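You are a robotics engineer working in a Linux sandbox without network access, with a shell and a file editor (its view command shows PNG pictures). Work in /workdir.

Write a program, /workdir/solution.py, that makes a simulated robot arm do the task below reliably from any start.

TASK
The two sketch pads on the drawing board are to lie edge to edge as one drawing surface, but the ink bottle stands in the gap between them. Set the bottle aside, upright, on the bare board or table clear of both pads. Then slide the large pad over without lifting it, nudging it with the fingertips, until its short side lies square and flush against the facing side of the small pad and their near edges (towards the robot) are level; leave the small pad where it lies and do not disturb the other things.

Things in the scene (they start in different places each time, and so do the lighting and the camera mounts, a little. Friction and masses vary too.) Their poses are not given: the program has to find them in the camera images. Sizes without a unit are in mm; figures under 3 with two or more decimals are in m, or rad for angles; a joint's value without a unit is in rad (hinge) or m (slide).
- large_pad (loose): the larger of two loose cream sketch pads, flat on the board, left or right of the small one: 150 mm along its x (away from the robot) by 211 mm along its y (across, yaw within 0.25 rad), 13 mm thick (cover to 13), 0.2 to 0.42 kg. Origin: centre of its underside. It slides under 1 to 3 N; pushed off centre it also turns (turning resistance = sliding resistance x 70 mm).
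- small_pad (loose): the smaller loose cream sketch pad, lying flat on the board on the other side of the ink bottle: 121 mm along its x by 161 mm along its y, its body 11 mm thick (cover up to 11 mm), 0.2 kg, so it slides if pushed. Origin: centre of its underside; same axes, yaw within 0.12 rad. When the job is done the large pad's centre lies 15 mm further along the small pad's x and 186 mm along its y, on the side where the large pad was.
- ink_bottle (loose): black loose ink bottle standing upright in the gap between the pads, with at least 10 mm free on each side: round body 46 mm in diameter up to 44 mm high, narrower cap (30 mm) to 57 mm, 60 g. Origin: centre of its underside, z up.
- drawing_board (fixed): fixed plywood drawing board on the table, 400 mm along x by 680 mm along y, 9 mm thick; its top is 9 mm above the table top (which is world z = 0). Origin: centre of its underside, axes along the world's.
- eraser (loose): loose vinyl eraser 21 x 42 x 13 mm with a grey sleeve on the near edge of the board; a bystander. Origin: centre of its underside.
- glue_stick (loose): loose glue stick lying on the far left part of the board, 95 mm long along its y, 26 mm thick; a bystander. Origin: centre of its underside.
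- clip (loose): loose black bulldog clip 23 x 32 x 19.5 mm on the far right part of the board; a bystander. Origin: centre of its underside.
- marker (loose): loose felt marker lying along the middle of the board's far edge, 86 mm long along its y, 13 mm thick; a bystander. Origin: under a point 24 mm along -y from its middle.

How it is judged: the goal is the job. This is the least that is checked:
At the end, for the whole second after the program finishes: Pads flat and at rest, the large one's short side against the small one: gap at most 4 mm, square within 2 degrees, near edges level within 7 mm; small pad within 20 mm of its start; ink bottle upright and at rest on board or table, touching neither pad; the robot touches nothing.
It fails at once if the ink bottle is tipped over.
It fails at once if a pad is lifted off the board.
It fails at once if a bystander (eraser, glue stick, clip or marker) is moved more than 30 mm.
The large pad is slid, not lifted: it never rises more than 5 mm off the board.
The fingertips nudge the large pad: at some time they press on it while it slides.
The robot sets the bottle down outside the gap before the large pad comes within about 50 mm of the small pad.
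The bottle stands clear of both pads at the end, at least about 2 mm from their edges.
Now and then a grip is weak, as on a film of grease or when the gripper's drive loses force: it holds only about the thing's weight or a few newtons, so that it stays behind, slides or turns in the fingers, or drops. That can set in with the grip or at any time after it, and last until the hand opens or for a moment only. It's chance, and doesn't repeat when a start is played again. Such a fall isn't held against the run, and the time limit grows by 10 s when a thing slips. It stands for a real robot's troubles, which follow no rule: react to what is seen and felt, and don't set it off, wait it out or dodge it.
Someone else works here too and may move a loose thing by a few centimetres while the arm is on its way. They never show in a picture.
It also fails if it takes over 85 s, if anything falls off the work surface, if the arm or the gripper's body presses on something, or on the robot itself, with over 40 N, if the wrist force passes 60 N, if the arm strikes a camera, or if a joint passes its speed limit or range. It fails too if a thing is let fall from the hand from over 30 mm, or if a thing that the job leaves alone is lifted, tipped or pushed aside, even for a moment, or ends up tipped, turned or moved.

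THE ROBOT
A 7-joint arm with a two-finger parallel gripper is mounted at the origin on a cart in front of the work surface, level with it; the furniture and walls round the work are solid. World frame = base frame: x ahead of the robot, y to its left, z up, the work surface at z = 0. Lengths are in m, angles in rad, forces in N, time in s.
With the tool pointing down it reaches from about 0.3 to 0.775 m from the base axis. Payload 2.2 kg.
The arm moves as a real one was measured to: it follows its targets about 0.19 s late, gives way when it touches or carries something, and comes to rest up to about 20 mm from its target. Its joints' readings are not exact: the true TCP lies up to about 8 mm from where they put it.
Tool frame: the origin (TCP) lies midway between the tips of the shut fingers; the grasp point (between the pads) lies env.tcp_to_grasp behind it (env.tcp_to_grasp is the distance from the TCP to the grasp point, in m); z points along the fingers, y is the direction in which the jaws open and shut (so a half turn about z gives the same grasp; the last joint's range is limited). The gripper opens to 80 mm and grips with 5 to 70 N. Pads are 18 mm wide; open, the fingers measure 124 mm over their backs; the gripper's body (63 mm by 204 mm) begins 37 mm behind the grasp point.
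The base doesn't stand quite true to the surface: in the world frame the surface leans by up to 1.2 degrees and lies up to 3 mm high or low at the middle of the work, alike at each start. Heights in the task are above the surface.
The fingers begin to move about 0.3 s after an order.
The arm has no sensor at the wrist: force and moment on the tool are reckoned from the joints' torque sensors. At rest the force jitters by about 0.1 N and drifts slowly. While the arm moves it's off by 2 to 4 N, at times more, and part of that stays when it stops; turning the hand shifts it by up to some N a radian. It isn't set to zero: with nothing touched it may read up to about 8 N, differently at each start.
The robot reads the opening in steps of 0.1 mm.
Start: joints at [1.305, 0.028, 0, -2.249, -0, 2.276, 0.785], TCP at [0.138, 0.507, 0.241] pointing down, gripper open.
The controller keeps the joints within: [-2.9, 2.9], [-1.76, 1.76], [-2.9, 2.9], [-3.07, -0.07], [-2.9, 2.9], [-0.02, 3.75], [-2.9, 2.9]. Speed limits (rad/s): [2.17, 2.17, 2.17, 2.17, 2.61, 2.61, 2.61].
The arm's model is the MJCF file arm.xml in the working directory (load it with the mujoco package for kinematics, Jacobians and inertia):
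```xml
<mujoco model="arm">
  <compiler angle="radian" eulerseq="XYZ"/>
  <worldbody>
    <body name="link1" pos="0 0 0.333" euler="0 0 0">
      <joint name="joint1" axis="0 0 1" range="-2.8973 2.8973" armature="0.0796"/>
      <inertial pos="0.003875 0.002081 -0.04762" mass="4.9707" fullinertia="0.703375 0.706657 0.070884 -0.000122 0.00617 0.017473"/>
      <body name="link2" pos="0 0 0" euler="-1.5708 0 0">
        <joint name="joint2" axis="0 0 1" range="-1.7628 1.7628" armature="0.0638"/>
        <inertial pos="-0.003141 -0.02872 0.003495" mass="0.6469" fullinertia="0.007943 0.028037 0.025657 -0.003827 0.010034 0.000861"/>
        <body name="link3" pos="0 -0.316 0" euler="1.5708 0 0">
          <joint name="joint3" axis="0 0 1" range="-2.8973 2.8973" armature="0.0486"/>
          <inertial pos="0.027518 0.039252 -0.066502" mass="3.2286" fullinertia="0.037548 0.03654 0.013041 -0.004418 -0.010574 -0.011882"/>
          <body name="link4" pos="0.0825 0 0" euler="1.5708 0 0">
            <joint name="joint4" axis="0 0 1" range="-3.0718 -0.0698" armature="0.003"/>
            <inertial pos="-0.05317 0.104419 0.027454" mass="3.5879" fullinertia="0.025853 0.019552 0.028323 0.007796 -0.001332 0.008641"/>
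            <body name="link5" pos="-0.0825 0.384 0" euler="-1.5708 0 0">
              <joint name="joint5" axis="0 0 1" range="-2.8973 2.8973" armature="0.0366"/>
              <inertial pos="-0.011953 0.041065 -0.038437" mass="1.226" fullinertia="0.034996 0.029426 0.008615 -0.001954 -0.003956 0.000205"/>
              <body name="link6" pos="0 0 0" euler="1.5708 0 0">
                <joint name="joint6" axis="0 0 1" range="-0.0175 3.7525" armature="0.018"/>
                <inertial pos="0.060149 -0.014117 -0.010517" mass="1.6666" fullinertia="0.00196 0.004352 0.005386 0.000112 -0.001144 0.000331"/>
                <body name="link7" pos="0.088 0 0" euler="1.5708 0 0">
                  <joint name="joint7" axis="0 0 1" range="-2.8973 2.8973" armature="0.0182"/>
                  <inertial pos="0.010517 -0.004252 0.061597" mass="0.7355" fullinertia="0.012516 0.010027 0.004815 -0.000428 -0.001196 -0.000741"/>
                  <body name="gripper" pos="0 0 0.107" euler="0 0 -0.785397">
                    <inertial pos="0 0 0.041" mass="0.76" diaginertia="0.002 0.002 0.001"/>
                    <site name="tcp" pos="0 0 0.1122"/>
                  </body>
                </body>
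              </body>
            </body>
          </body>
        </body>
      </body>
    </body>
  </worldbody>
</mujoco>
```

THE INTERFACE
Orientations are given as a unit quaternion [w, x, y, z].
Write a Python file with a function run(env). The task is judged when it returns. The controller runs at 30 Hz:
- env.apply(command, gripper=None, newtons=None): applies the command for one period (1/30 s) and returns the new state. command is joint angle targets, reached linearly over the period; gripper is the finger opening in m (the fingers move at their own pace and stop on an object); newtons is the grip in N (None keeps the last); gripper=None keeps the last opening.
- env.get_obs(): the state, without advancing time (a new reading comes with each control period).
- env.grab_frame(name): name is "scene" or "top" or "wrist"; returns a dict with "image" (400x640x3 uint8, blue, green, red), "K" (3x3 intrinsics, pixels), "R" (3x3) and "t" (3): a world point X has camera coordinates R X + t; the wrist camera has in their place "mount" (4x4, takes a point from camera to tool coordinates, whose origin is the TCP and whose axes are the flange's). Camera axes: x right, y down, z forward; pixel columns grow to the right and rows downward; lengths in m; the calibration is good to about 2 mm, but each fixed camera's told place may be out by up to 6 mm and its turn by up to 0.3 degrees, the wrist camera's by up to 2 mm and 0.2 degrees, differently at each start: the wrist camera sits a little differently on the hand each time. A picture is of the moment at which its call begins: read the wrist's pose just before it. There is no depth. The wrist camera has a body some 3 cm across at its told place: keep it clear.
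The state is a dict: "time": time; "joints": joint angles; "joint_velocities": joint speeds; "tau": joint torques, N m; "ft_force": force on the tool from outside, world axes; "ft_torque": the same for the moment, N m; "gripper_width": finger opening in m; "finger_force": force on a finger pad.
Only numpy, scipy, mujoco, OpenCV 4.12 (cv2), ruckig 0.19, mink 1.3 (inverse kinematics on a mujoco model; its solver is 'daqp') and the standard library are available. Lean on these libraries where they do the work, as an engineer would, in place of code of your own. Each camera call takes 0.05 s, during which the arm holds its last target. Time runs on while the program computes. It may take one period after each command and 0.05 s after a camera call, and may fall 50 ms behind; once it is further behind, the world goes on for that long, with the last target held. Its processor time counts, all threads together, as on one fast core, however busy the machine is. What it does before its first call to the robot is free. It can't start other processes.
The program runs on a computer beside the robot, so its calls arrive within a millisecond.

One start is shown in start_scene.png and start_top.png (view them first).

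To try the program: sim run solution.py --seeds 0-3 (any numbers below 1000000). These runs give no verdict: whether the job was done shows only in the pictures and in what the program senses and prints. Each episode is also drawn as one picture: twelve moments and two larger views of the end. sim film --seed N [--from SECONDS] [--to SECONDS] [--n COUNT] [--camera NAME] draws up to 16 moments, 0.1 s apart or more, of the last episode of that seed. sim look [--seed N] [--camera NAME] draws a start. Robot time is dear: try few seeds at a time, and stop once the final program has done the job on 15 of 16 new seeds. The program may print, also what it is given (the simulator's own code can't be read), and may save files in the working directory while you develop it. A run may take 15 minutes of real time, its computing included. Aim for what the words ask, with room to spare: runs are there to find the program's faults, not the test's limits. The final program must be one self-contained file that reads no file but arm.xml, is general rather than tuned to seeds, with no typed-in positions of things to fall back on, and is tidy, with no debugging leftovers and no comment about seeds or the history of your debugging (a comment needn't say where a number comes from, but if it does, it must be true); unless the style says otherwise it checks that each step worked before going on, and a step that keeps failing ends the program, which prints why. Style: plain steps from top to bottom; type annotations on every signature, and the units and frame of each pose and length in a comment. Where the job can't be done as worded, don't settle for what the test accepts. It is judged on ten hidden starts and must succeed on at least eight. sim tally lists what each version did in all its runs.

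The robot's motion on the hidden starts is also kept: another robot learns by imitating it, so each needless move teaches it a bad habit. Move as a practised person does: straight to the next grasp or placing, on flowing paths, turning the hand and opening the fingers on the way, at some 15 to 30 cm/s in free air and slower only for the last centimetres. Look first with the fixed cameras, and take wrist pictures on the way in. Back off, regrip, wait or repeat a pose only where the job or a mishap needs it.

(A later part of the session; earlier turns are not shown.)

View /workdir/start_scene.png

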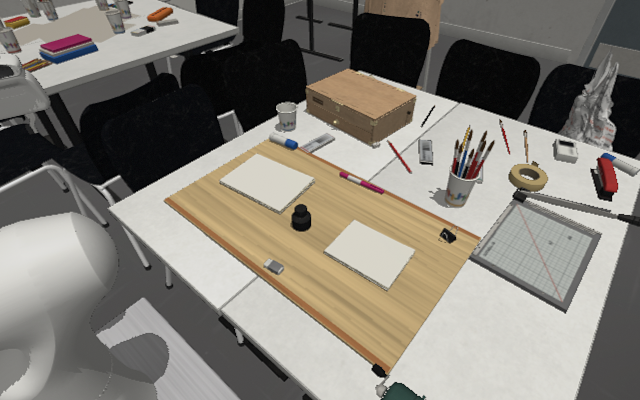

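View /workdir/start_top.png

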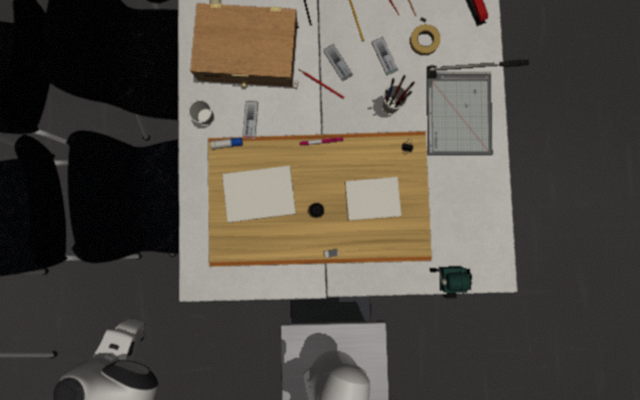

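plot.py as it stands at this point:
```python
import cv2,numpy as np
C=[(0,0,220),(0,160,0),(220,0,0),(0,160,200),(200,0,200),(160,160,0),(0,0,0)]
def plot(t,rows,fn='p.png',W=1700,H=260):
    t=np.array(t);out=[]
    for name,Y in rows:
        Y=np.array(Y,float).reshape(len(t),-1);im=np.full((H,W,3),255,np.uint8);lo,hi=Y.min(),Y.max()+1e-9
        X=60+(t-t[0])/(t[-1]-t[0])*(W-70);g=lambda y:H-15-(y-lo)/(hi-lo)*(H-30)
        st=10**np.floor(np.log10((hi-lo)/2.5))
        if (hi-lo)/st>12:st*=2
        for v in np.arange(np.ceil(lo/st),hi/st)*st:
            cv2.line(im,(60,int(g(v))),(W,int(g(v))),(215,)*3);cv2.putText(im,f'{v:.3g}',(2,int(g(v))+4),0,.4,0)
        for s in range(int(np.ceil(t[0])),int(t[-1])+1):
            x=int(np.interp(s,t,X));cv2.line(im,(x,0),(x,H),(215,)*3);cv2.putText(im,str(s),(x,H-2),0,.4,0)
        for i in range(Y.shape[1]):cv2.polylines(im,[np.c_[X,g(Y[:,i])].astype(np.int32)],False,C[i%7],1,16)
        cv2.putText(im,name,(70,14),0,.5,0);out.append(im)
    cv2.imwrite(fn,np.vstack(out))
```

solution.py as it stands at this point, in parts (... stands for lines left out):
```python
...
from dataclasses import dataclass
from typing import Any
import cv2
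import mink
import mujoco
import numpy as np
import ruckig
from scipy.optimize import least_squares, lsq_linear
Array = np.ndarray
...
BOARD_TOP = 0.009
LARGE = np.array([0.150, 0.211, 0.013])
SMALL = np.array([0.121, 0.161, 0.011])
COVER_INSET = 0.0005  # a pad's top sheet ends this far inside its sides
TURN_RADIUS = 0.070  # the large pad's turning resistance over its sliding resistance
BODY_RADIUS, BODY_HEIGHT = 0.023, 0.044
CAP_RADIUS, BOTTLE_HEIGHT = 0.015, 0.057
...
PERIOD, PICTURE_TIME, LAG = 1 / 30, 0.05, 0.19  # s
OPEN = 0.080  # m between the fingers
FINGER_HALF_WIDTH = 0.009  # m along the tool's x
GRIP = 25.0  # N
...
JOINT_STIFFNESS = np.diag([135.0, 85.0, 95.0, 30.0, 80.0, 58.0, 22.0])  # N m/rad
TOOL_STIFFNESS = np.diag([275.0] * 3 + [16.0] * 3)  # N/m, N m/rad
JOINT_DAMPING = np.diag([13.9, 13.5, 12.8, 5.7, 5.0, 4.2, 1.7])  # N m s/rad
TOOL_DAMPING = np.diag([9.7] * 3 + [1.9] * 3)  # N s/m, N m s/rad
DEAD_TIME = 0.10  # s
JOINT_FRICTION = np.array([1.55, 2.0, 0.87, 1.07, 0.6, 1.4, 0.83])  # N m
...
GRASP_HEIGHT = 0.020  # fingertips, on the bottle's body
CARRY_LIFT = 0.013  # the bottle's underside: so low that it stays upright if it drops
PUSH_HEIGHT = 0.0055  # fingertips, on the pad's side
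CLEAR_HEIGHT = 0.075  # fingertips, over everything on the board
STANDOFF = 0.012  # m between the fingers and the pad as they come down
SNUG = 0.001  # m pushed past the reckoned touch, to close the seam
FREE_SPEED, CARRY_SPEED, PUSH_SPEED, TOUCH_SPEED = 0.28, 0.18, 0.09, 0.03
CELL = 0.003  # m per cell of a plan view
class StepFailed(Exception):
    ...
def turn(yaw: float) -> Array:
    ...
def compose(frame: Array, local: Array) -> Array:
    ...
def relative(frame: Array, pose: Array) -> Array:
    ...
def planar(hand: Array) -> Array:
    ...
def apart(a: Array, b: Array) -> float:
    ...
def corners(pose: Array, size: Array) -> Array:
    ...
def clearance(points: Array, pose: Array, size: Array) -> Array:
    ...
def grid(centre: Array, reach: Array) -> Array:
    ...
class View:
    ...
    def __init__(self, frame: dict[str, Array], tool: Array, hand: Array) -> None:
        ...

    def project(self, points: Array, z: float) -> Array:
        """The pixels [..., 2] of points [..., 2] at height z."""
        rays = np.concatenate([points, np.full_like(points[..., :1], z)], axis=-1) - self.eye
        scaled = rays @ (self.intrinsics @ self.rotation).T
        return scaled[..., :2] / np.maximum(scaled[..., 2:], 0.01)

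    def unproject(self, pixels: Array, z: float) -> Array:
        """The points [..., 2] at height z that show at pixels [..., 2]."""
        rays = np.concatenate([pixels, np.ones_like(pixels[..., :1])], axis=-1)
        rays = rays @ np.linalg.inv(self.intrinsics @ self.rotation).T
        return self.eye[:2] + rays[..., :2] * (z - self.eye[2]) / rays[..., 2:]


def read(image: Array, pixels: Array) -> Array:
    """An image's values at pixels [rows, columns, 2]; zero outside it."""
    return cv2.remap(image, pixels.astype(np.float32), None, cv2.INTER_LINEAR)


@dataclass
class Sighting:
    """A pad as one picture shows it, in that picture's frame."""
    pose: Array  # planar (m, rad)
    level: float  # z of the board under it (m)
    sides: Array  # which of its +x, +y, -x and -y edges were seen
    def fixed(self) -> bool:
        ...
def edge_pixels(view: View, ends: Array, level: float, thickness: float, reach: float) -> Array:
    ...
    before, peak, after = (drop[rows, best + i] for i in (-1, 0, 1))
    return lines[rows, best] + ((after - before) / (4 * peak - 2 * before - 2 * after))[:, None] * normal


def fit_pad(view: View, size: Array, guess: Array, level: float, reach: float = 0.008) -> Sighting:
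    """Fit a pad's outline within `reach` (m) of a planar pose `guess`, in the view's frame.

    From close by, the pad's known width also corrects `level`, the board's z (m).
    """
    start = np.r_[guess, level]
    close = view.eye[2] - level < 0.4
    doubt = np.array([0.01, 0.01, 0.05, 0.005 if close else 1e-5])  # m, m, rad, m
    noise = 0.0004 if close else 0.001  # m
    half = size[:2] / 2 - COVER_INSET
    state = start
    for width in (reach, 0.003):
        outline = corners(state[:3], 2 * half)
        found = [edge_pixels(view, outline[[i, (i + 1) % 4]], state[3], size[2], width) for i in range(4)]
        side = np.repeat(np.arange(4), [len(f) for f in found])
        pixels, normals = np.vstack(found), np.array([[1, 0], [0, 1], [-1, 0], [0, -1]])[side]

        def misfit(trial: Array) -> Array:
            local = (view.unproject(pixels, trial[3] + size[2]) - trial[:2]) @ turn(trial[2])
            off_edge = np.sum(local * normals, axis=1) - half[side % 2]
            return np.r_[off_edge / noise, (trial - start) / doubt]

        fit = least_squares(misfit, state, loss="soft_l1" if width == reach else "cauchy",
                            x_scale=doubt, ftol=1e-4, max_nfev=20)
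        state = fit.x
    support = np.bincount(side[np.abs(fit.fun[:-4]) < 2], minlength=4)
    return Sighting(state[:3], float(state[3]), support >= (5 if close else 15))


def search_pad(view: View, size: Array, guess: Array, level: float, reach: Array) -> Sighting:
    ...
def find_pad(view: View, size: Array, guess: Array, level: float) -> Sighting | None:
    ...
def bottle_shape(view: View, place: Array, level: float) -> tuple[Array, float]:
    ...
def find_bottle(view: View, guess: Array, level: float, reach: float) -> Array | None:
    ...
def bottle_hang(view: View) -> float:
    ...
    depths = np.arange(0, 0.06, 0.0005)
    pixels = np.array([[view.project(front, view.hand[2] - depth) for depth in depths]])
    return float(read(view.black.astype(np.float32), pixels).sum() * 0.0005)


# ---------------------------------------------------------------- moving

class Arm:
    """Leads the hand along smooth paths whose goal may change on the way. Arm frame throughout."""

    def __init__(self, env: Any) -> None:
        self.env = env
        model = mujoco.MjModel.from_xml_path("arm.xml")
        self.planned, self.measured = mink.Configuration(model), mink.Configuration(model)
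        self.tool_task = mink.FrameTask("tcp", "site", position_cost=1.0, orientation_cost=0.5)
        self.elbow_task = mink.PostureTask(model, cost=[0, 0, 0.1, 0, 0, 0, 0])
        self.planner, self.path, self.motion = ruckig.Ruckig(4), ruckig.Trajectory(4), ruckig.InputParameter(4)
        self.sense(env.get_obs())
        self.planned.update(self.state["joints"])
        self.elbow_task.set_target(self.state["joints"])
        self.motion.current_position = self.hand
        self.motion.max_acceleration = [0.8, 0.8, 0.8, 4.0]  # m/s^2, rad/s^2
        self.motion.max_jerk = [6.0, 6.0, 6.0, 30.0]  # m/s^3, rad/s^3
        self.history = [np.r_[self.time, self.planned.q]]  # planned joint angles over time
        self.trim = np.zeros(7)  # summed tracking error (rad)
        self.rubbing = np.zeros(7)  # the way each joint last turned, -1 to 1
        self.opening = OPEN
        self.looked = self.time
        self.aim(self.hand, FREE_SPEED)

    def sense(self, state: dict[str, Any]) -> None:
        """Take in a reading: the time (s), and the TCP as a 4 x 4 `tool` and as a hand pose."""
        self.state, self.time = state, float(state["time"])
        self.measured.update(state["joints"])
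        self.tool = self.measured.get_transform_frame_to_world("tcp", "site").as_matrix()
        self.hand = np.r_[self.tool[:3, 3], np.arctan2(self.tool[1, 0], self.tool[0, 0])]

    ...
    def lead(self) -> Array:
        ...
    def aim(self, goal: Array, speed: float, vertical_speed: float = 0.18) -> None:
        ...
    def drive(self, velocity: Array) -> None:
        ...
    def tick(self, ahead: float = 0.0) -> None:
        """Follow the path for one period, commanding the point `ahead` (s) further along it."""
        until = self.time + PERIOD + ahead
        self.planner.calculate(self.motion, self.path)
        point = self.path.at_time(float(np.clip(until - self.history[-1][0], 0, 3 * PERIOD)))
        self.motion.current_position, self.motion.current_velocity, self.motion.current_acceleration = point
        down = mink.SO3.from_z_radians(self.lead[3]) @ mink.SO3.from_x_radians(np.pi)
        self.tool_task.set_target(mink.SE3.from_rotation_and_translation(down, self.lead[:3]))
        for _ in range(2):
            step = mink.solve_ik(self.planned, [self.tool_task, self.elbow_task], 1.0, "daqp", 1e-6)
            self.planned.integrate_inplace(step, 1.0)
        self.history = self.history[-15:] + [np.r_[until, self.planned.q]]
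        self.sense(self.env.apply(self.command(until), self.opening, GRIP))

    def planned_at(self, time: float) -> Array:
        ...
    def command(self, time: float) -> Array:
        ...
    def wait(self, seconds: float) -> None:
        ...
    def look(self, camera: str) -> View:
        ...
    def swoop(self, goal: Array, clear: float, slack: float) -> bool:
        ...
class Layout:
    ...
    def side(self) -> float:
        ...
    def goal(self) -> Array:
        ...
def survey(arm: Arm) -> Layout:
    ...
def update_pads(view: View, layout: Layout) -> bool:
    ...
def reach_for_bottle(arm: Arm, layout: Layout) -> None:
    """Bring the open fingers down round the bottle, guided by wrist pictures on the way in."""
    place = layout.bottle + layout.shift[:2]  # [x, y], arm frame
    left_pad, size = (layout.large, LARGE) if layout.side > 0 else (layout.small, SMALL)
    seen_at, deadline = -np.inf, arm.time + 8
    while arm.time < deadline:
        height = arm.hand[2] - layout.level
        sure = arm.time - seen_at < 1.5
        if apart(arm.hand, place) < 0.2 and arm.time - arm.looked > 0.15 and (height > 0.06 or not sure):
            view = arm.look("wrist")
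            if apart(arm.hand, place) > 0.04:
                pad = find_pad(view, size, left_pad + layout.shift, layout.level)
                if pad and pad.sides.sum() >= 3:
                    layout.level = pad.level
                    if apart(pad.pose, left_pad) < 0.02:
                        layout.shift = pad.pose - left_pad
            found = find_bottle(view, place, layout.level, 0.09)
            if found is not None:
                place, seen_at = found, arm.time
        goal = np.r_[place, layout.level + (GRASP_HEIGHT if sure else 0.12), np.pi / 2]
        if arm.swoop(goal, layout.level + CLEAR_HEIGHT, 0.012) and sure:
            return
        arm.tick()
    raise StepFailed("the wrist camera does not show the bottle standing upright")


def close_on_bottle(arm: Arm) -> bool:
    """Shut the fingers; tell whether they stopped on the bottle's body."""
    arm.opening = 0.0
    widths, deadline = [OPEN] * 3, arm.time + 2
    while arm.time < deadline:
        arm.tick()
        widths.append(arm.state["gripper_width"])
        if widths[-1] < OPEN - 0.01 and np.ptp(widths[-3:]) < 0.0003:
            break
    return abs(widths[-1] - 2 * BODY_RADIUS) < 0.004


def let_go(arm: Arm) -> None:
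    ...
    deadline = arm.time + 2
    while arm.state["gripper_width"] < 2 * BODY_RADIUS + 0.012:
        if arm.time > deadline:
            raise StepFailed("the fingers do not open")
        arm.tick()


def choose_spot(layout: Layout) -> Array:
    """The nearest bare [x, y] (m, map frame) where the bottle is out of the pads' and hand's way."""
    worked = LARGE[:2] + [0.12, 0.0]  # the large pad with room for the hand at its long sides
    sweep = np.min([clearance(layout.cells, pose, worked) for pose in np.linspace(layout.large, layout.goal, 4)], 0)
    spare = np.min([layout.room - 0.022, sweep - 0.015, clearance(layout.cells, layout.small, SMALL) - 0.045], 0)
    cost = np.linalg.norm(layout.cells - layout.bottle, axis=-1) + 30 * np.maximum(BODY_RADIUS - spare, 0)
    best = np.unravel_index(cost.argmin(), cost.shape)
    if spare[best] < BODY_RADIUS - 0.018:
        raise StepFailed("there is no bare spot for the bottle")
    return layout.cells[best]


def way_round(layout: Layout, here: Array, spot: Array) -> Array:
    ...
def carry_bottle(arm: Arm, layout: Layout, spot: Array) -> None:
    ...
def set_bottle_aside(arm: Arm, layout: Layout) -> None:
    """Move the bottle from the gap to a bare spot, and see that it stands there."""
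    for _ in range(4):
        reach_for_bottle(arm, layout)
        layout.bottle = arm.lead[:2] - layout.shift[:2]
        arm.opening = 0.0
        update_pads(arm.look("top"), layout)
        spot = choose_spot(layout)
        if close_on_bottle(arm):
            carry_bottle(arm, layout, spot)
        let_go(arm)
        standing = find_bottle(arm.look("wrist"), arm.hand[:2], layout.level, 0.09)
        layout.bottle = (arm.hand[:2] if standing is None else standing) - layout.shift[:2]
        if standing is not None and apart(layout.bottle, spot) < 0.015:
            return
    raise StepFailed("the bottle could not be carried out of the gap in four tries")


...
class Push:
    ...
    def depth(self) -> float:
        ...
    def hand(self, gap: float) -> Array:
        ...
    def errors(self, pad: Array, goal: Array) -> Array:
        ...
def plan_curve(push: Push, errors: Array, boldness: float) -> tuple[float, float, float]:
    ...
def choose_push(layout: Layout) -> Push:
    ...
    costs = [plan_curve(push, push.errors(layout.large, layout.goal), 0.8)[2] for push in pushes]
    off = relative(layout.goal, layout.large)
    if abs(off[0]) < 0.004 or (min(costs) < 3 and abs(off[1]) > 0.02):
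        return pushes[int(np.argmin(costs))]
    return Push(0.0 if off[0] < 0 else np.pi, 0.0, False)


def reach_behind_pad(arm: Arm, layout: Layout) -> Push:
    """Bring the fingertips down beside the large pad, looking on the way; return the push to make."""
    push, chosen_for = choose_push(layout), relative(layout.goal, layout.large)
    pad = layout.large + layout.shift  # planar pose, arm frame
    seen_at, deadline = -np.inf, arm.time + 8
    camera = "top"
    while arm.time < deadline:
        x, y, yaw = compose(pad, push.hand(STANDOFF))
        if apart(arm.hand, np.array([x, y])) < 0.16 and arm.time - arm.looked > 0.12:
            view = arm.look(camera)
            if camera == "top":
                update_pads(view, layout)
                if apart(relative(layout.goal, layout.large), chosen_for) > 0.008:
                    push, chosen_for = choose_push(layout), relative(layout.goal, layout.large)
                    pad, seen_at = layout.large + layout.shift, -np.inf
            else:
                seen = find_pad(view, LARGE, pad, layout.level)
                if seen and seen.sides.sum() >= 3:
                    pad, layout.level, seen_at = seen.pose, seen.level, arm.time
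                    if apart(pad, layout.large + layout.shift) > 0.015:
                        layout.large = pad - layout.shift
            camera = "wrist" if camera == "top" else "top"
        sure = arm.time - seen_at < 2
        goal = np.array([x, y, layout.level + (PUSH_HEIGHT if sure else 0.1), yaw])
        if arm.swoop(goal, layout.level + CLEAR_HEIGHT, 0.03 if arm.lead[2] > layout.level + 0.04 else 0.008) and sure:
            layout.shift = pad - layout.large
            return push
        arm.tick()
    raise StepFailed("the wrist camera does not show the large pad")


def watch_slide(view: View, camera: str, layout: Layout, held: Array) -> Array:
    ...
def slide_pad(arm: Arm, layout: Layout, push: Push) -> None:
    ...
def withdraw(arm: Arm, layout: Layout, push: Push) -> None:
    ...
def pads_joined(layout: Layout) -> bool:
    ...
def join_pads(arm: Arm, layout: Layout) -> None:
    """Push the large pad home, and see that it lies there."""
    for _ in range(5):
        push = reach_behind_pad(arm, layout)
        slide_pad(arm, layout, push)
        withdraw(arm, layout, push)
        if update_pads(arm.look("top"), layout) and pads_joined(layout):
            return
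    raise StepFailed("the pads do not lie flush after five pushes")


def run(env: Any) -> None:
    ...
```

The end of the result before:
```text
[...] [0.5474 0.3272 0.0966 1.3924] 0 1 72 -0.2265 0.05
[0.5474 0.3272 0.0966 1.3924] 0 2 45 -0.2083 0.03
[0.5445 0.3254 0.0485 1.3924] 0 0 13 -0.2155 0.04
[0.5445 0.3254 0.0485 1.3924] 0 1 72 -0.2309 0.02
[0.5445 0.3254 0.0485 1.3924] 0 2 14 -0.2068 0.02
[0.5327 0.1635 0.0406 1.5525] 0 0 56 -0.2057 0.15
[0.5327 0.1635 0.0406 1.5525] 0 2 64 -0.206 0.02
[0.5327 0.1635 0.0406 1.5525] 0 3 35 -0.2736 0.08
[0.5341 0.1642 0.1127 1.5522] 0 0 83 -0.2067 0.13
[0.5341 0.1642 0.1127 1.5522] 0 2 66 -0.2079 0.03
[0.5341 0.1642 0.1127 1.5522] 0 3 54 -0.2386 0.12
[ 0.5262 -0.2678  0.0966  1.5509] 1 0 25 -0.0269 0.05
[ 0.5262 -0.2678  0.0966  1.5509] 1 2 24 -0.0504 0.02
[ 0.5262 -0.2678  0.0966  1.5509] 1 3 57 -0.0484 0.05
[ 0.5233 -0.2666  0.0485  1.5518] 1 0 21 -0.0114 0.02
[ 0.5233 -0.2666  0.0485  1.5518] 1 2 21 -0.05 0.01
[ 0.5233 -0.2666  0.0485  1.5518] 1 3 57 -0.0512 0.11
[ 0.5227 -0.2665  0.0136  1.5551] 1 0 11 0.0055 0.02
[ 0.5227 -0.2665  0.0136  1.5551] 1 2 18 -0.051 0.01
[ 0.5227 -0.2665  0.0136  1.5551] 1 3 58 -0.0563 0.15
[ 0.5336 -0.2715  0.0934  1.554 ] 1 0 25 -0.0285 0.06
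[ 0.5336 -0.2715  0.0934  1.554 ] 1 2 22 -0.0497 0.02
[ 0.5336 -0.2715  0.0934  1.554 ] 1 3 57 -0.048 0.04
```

```bash
cd /workdir; sed -i '/^def res/,$d' t5.py; cat >> t5.py <<'E'
from scipy.spatial.transform import Rotation as Ro
keys=list(dict.fromkeys((id(d[0]),d[1]) for d in D))
def res(p,m):
    r=[];g=p[:6]*m
    for v,k,sz,i,px in D:
        c=v.intrinsics[:2,2];u=(px-c)/v.intrinsics[0,0];px=c+(px-c)*(1+g[4]+g[0]*(u**2).sum(1)[:,None])
        P=p[6+4*keys.index((id(v),k)):][:4]
        X=v.unproject(px,.02);z=P[3]+(X-v.hand[:2])@g[1:3]+sz[2];X=v.unproject(px,z[:,None])
        r.append((((X-P[:2])@S.turn(P[2]))@N[i]-sz[i%2]/2+.0005))
    return np.concatenate(r)*1e3
for m in([0]*6,[1,0,0,0,0,0],[0,1,1,0,0,0],[1,1,1,0,0,0]):
    r=least_squares(res,np.r_[np.zeros(6),np.concatenate([np.r_[(L.large,L.small)[k],.009] for _,k in keys])],loss='soft_l1',f_scale=.2,args=(np.array(m),),x_scale=.01);print(r.x[:5],np.mean(abs(r.fun)));print(r.x[6:].reshape(-1,4).T)
n=0
for v,k,sz,i,px in D:
    print(k,i,r.fun[n:n+len(px)][::5].round(1));n+=len(px)
cv2.imwrite('m.png',np.vstack([cv2.resize(fr[i*3][2]['image'],None,fx=2.4,fy=2.4) for i in (5,8)]))
E
python t5.py | tail -n +12
```

View /workdir/m.png

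```text
[-0.0333  0.0357 -0.0379 -0.0235  0.1321] 0.2766441102633395
[[ 0.5346  0.5401  0.5378  0.5371  0.5357  0.5346  0.5352  0.5324  0.5327  0.5335  0.5322]
 [ 0.2141 -0.1324 -0.1336  0.2157  0.2161  0.2169  0.2169 -0.1337 -0.1329 -0.1323 -0.1339]
 [-0.2172 -0.0498 -0.0454 -0.2161 -0.2303 -0.2066 -0.2082 -0.0475 -0.0503 -0.0557 -0.0472]
 [ 0.008   0.0098  0.0083  0.0103  0.0099  0.0094  0.0095  0.0086  0.0095  0.01    0.0083]]
[-0.0004 -0.053   0.0377 -0.0418  0.0374] 0.2765465127948843
[[ 0.5346  0.5401  0.5378  0.537   0.5357  0.5346  0.5352  0.5324  0.5327  0.5335  0.5322]
 [ 0.2141 -0.1324 -0.1336  0.2157  0.2161  0.2169  0.2169 -0.1337 -0.1329 -0.1323 -0.1339]
 [-0.2172 -0.0498 -0.0455 -0.2162 -0.2302 -0.2065 -0.2082 -0.0475 -0.0503 -0.0557 -0.0472]
 [ 0.0079  0.0097  0.0083  0.0103  0.0099  0.0093  0.0095  0.0086  0.0095  0.01    0.0083]]
[ 0.0177  0.0371 -0.01    0.2501  0.0694] 0.1686507351375181
[[ 0.5335  0.54    0.5375  0.536   0.5356  0.5327  0.5339  0.5313  0.5312  0.5313  0.5311]
 [ 0.2145 -0.133  -0.1324  0.2154  0.2159  0.2171  0.2163 -0.1337 -0.1329 -0.1323 -0.1338]
 [-0.2117 -0.0385 -0.0395 -0.2084 -0.203  -0.2056 -0.2076 -0.0419 -0.0424 -0.0444 -0.0422]
 [ 0.01    0.0074  0.0094  0.0088  0.0091  0.0093  0.0095  0.009   0.0096  0.01    0.0093]]
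[ 0.0066  0.0369 -0.0092 -0.0868 -0.0742] 0.16643276021240558
[[ 0.5335  0.54    0.5374  0.5361  0.5356  0.5328  0.5339  0.5313  0.5312  0.5313  0.5311]
 [ 0.2146 -0.1326 -0.1319  0.2156  0.2162  0.2172  0.2164 -0.1336 -0.1328 -0.1321 -0.1337]
 [-0.2116 -0.0386 -0.0388 -0.2088 -0.2039 -0.2064 -0.2076 -0.0419 -0.0422 -0.0442 -0.0422]
 [ 0.0103  0.0082  0.0101  0.0093  0.0096  0.0097  0.0097  0.0092  0.0099  0.0104  0.0095]]
0 0 [ 0.2  0.2  0.2  0.1 -0.   0.  -0.  -0.1 -0.   0.  -0.4 -0.3]
0 2 [-0.  -0.  -0.  -0.2  0.1  0.1  0.2  0.2]
0 3 [ 0.2 -0.  -0.1 -0.1 -0.1 -0.1 -0.2 -0.1 -0.1 -0.   0.1  0.3  0.5  0.5]
1 0 [-0.2  0.   0.   0.2 -0.   0.2  0.1  0.2]
1 1 [ 0.1 -0.5  0.6 -1.   0.4  0.1 -0.8  0.7 -0.7 -1.4  0.2 -1. ]
1 2 [-0.3 -0.   0.1 -0.1  0.1 -0.   0.2  0.   0.2]
1 0 [-0.6  0.1  0.   0.1 -0.2  0.1  0.1  0.1  0.1]
1 1 [-0.4 -0.7  0.5  0.2 -0.2 -1.6  0.3  0.2 -1.6 -2.1  0.1]
1 2 [-0.3 -0.1  0.1  0.2]
0 0 [-0.  -0.  -0.1 -0.1 -0.1  0.2  0.1  0.1  0.3]
0 1 [ 0.2  0.1  0.  -0.   2.3 -0.2  0.1  0.  -0.1  0.  -0.  -0.  -0.1 -0.1 -0.3]
0 2 [-0.  0. -0. -0. -0. -0. -0.  0. -0.]
0 0 [-0.4  0.1  0.1]
0 1 [ 0.1  0.   0.   0.2  0.1  0.   0.   0.   0.   0.1 -0.  -0.   0.  -0.  -0. ]
0 2 [-0.3  0.   0. ]
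0 0 [ 1.3  1.1 -0.1 -0.2 -0.2 -0.2 -0.2 -0.1  0.1  0.3  0.4  0.5]
0 2 [ 0.2  0.1  0.1 -0.   0.   0.  -0.  -0.  -0.1 -0.1 -0.1  0.  -0. ]
0 3 [ 0.1 -0.4 -0.3 -0.2  0.   0.3  0.8]
0 0 [ 0.4  0.3  0.2  0.  -0.1 -0.1 -0.1 -0.1 -0.2 -0.2 -0.2 -0.1 -0.3  0.7  0.1  0.2  0.3]
0 2 [ 0.1  0.   0.1  0.   0.  -0.  -0.  -0.   0.  -0.1  0.5 -0.   0.  -0.1]
0 3 [ 0.1 -0.  -0.  -0.  -0.2 -0.2 -0.  -0.2  0.   0.3  0.5]
1 0 [ 0.2  0.2  0.  -0.1 -0.1]
1 2 [-0.1 -0.   0.1  0.1  0.1]
1 3 [ 0.1  0.1  0.   0.  -0.1 -0.1 -0.1  0.  -0.1  0.1  0.   0.3]
1 0 [ 0.5  0.3 -0.1 -0.2 -0.4]
1 2 [-0.1 -0.   0.   0.   0.1]
1 3 [ 0.1  0.1  0.1 -0.  -0.1 -0.2 -0.1 -0.2 -0.   0.   0.2  0.3]
1 0 [ 0.8  0.  -0.3]
1 2 [ 0.  0.  0. -0.]
1 3 [ 0.2  0.1  0.1 -0.  -0.1 -0.2 -0.2 -0.2 -0.   0.1  0.2  0.3]
1 0 [ 0.3  0.1 -0.1 -0.  -0.2]
1 2 [-0.  -0.  -0.   0.1  0. ]
1 3 [ 0.   0.1  0.   0.  -0.1 -0.  -0.1 -0.   0.  -0.   0.   0.1]
```

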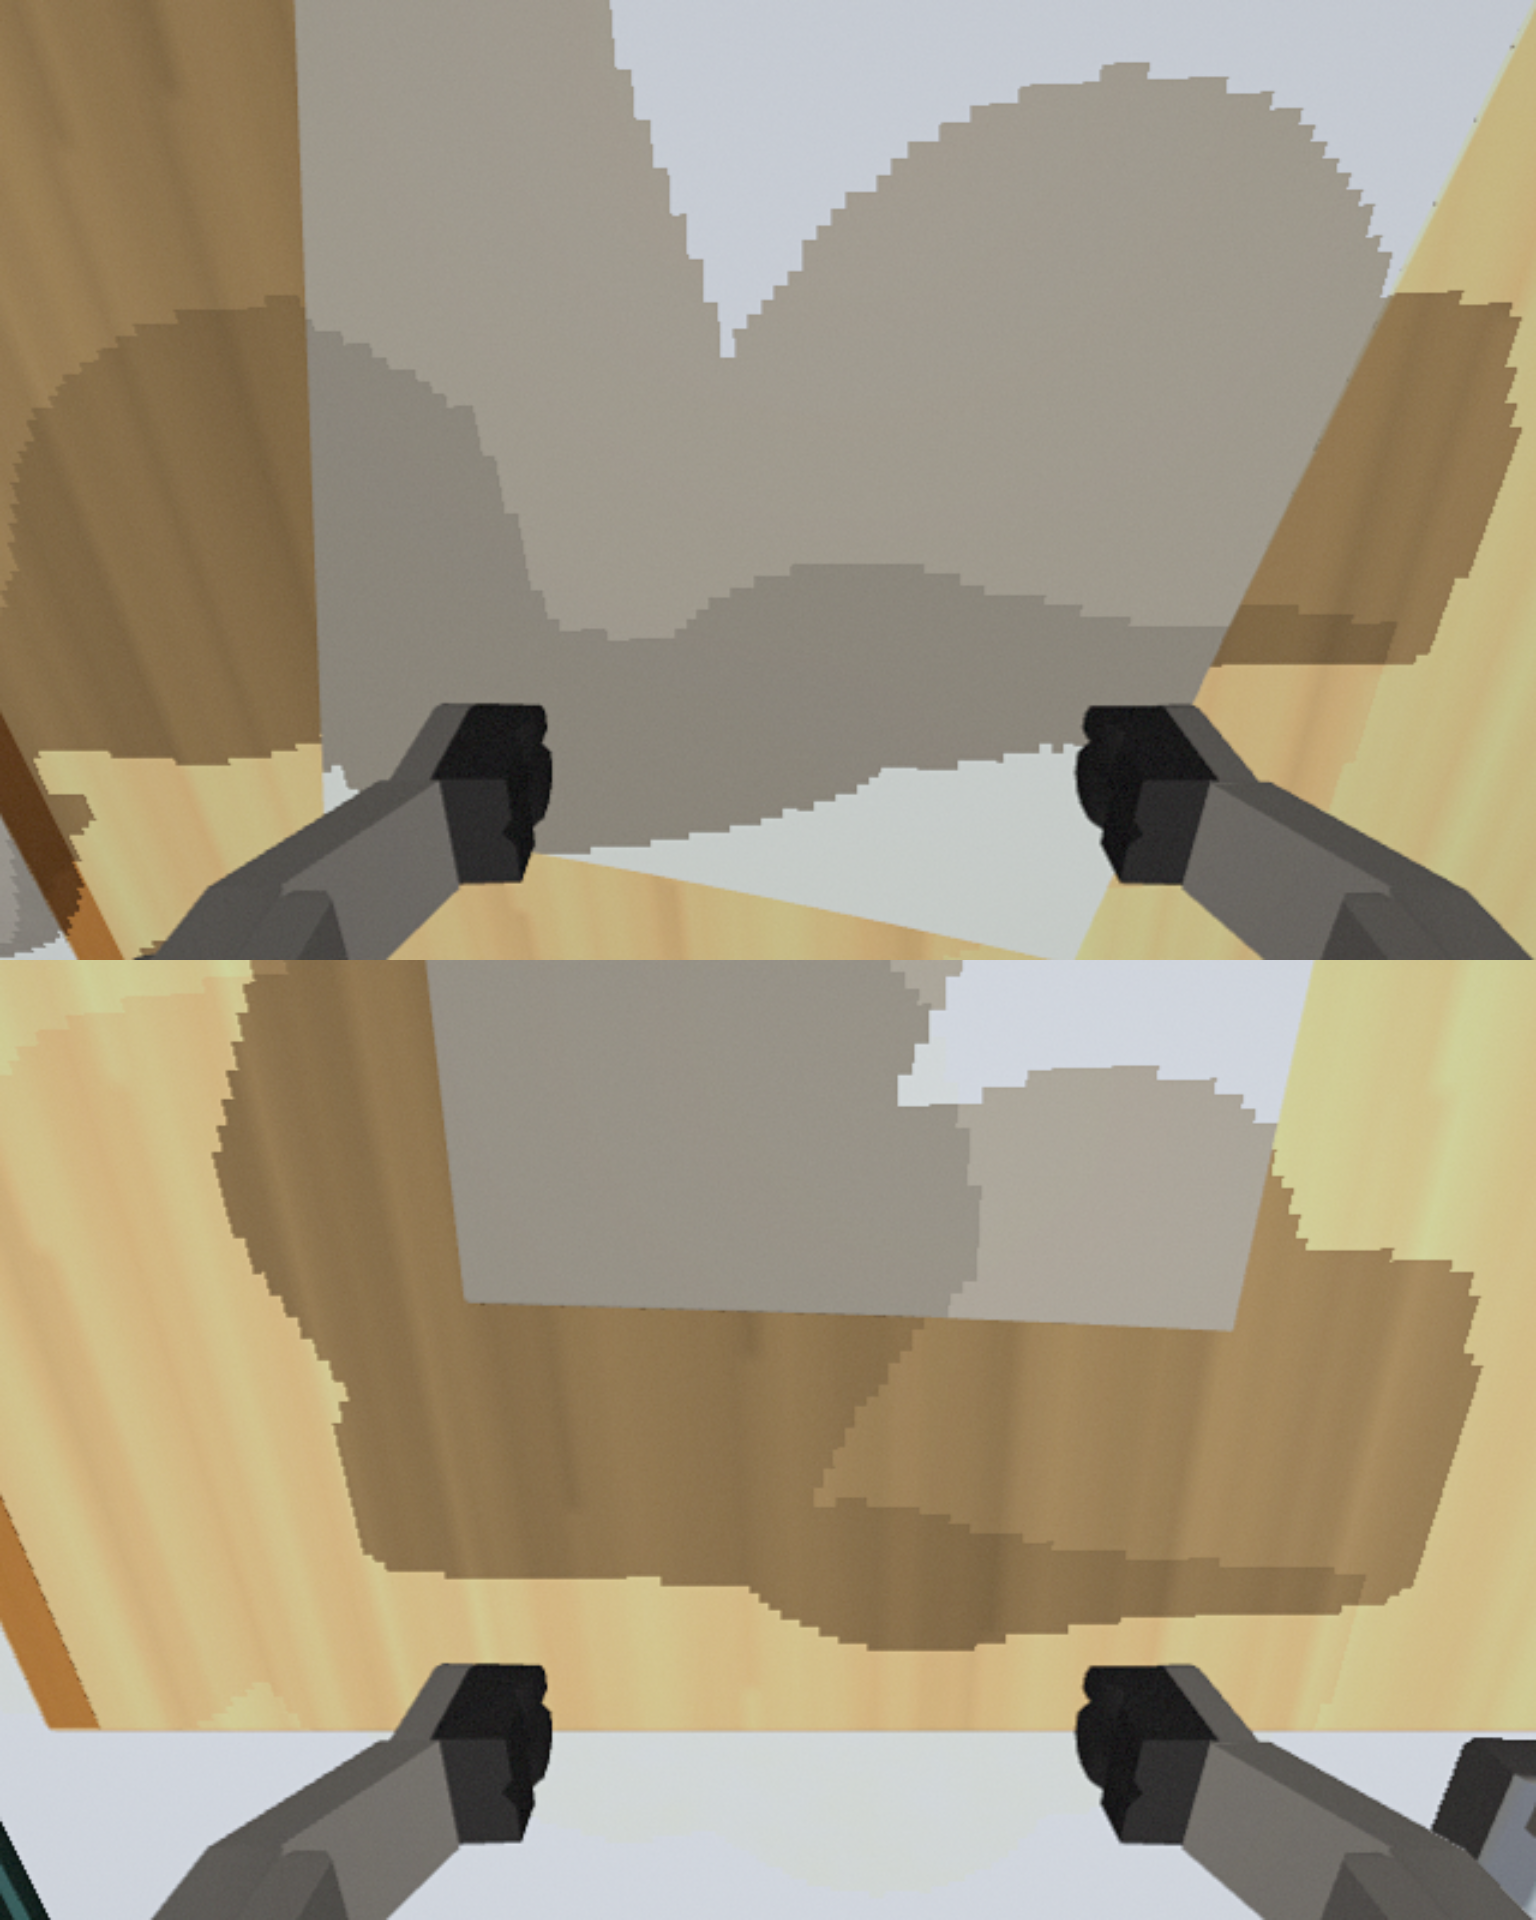

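```bash
cd /workdir; python - <<'E'
s=open('solution.py').read()
def rep(a,b):
    global s
    assert s.count(a)==1,a
    s=s.replace(a,b)
rep("    level: float  # z of the board under it (m)\n","    level: float  # z of the board under the hand (m)\n    slope: Array  # the board's rise along x and y (m/m)\n")
rep("""    From close by, the pad's known width also corrects `level`, the board's z (m).
    \"\"\"
    start = np.r_[guess, level]
    close = view.eye[2] - level < 0.4
    doubt = np.array([0.01, 0.01, 0.05, 0.005 if close else 1e-5])  # m, m, rad, m
""","""    From close by, the pad's known shape also corrects `level`, the board's z (m), and gives
    the board's slope, unless the camera is too low to see much of the outline.
    \"\"\"
    start = np.r_[guess, level, 0, 0]
    close = view.eye[2] - level < 0.4
    slope_doubt = 0.012 if close and view.eye[2] - level > 0.15 else 1e-5
    doubt = np.array([0.01, 0.01, 0.05, 0.005 if close else 1e-5, slope_doubt, slope_doubt])
""")
rep("""            local = (view.unproject(pixels, trial[3] + size[2]) - trial[:2]) @ turn(trial[2])
""","""            top = trial[3] + size[2] + from_hand @ trial[4:, None]
            local = (view.unproject(pixels, top) - trial[:2]) @ turn(trial[2])
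""")
rep("[0, -1]])[side]\n","[0, -1]])[side]\n        from_hand = view.unproject(pixels, state[3] + size[2]) - view.hand[:2]\n")
rep("def unproject(self, pixels: Array, z: float)","def unproject(self, pixels: Array, z: float | Array)")
rep("x_scale=doubt, ftol","bounds=(start - 4 * doubt, start + 4 * doubt), x_scale=doubt, ftol")
rep("for width in (reach, 0.003)","for width in (reach, 0.004)")
rep("fit.fun[:-4]","fit.fun[:len(side)]")
rep("float(state[3]), support","float(state[3]), state[4:], support")
rep("0.0004 if close else 0.001 ","0.0004 if close else 0.0012 ")
rep("        self.sense(env.get_obs())\n        self.planned","        self.slope = np.zeros(2)  # the board's rise along x and y (m/m)\n        self.lean = np.zeros(2)  # the slope to which the hand is held square (m/m)\n        self.sense(env.get_obs())\n        self.planned")
rep('''and as a hand pose."""''','''and as a hand pose.

        Orientations are reckoned from the board, which thus lies level in wrist pictures.
        """''')
rep("        self.hand = np.r_[self.tool","        self.tool[:3, :3] = tilt(-self.slope).as_matrix() @ self.tool[:3, :3]\n        self.hand = np.r_[self.tool")
rep("        down = mink.SO3","        self.lean += 0.12 * (self.slope - self.lean)\n        down = tilt(self.lean) @ mink.SO3")
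rep("class Arm:",'''def tilt(slope: Array) -> mink.SO3:
    """The rotation that gives a level plane a small `slope` (m/m along x and y)."""
    return mink.SO3.exp(np.array([slope[1], -slope[0], 0.0]))


class Arm:''')
rep("                    layout.level = pad.level\n","                    layout.level = pad.level\n                    arm.slope += 0.6 * pad.slope\n")
rep("seen.level, arm.time\n","seen.level, arm.time\n                    arm.slope += 0.6 * seen.slope\n")
rep("    best = np.unravel_index(cost","    cost += 0.2 * (layout.cells[..., 0] > layout.small[0])  # the near side spares a long reach\n    best = np.unravel_index(cost")
open('solution.py','w').write(s)
E
cat > tail.py <<'E'

# ---- development wrapper
import pickle as _pk, time as _tm
_run=run; _L=dict(log=[],fr=[],ev=[]); _G={}
np.set_printoptions(precision=4,suppress=True,linewidth=200)
def _wrap(n):
    f=globals()[n]
    def g(*a):
        r=f(*a)
        if n=='survey':_G['a'],_G['l']=a[0],r;_G['s0']=r.small.copy()
        A,l=_G['a'],_G['l'];_L['ev'].append((n,A.time,_pk.dumps(vars(l))))
        print(f'{A.time:.2f}',n,A.hand,'lev %.4f'%l.level,'sl',A.slope,'sh',l.shift,'off',relative(l.goal,l.large),r if n in('reach_behind_pad','close_on_bottle','choose_spot') else '')
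        return r
    globals()[n]=g
for _n in 'survey reach_for_bottle choose_spot close_on_bottle carry_bottle let_go reach_behind_pad slide_pad withdraw pads_joined'.split():_wrap(_n)
_tick=Arm.tick
def _t(s,ahead=0.):
    _tick(s,ahead);_L['log'].append((s.state,s.lead,s.hand,_G['l'].level if 'l' in _G else .009,s.history[-1][0]))
Arm.tick=_t
_vi=View.__init__
def _v(s,f,tool,hand):
    _vi(s,f,tool,hand);_L['fr'].append((_G['a'].time if 'a' in _G else 0,f,tool,hand))
View.__init__=_v
_ws=watch_slide
def watch_slide(view,camera,l,held):
    h=_ws(view,camera,l,held);_L.setdefault('ws',[]).append(np.r_[_G['a'].time,h,l.shift,l.level,relative(l.goal,compose(planar(view.hand),h)-l.shift)]);return h
def run(env):
    try:
        _run(env);A,l=_G['a'],_G['l'];print('small moved',l.small-_G['s0']);_L['end']=A.time
        if INSPECT:
            c=compose(l.small+l.shift,np.array([0,l.side*SMALL[1]/2-.08,0]));g=np.r_[c[:2],l.level+.075,np.pi/2+c[2]]
            while not A.swoop(g,l.level+.075,.01):A.tick()
            A.wait(.2);A.look('wrist')
    finally:
        _pk.dump(_L,open('data/run_%d.pkl'%int(_L['fr'][0][1]['image'][::9,::9].sum()),'wb'));print('id',int(_L['fr'][0][1]['image'][::9,::9].sum()))
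E
cat > dev.sh <<'E'
(cat solution.py; echo "INSPECT=${2:-1}"; cat tail.py ${3:-}) > dev.py; sim run dev.py --seeds $1
E
cat > show.py <<'E'
import pickle,sys,numpy as np,cv2
from plot import plot
np.set_printoptions(precision=4,suppress=True,linewidth=200)
L=pickle.load(open(f'data/run_{sys.argv[1]}.pkl','rb'));g=L['log'];t=np.array([l[0]['time'] for l in g]);H=np.array([l[2] for l in g]);R=np.array([l[1] for l in g]);lev=np.array([l[3] for l in g]);tr=[l[4] for l in g]
E=H-np.array([np.interp(t-.19,tr,r) for r in R.T]).T
plot(t,[('pos',H-[.3,0,0,1.57]),('v',np.gradient(H[:,:3],t,axis=0)),('err',E*[1e3,1e3,1e3,57]),('h',np.minimum(H[:,2]-lev,.04)*1e3),('F',[l[0]['ft_force'] for l in g]),('w',[[l[0]['gripper_width']*1e3,l[0]['finger_force']] for l in g])],H=220)
print(np.array(L.get('ws',[])));print(np.sort(np.diff(t))[-8:])
E
python t3.py | grep -A2 ^wrist | grep Sigh; sh dev.sh 5
```

```text
    Sighting(pose=array([ 0.5333,  0.2147, -0.2104]), level=0.010925488046110137, slope=array([ 0.0463, -0.019 ]), sides=array([ True, False,  True,  True])) 0.015
    Sighting(pose=array([ 0.5399, -0.1328, -0.0427]), level=0.008575365528219452, slope=array([ 0.0283, -0.0046]), sides=array([ True,  True,  True, False])) 0.037
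    Sighting(pose=array([ 0.531 ,  0.214 , -0.2076]), level=0.011124780900948117, slope=array([-0.0004,  0.001 ]), sides=array([ True, False, False,  True])) 0.039
    Sighting(pose=array([ 0.5374, -0.1322, -0.0427]), level=0.009422707671998902, slope=array([ 0.0332, -0.0073]), sides=array([ True,  True,  True, False])) 0.039
    Sighting(pose=array([ 0.5362,  0.2157, -0.2102]), level=0.00968120511889293, slope=array([ 0.0321, -0.0013]), sides=array([ True,  True,  True, False])) 0.017
    Sighting(pose=array([ 0.5357,  0.216 , -0.2306]), level=0.009842993043520662, slope=array([ 0., -0.]), sides=array([ True,  True,  True, False])) 0.038
    Sighting(pose=array([ 0.5346,  0.2167, -0.2067]), level=0.009338372344046345, slope=array([ 0., -0.]), sides=array([ True, False,  True,  True])) 0.012
    Sighting(pose=array([ 0.5335,  0.2162, -0.2075]), level=0.009499815357301367, slope=array([ 0.048 , -0.0149]), sides=array([ True, False,  True,  True])) 0.014
    Sighting(pose=array([ 0.5313, -0.1336, -0.0421]), level=0.010640008940952241, slope=array([ 0.0385, -0.0306]), sides=array([ True, False,  True,  True])) 0.013
    Sighting(pose=array([ 0.5327, -0.1329, -0.0506]), level=0.0093542170574404, slope=array([ 0., -0.]), sides=array([ True, False,  True,  True])) 0.011
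    Sighting(pose=array([ 0.5334, -0.1323, -0.056 ]), level=0.00994910742661511, slope=array([ 0., -0.]), sides=array([ True, False,  True,  True])) 0.011
    Sighting(pose=array([ 0.5319, -0.1338, -0.0458]), level=0.010521058850664889, slope=array([ 0.0089, -0.0254]), sides=array([ True, False,  True,  True])) 0.011
seed 5: ran (10.65 s, 0.12 s of it while the program computed)
  peaks (forces smoothed over 0.04 s; joint_speed as a share of its limit): {'wrist_N': 2.14, 'joint_speed': 0.34}
  printed:
    0.08 survey [0.1379 0.5062 0.2393 1.3049] lev 0.0090 sl [0. 0.] sh [0. 0. 0.] off [-0.0361  0.157  -0.1637] 
    Stopped: the wrist camera does not show the bottle standing upright.
    small moved [0. 0. 0.]
    id 836024
seed 5 drawn, picture: /workdir/pics/film_5_5.png
1 run
```

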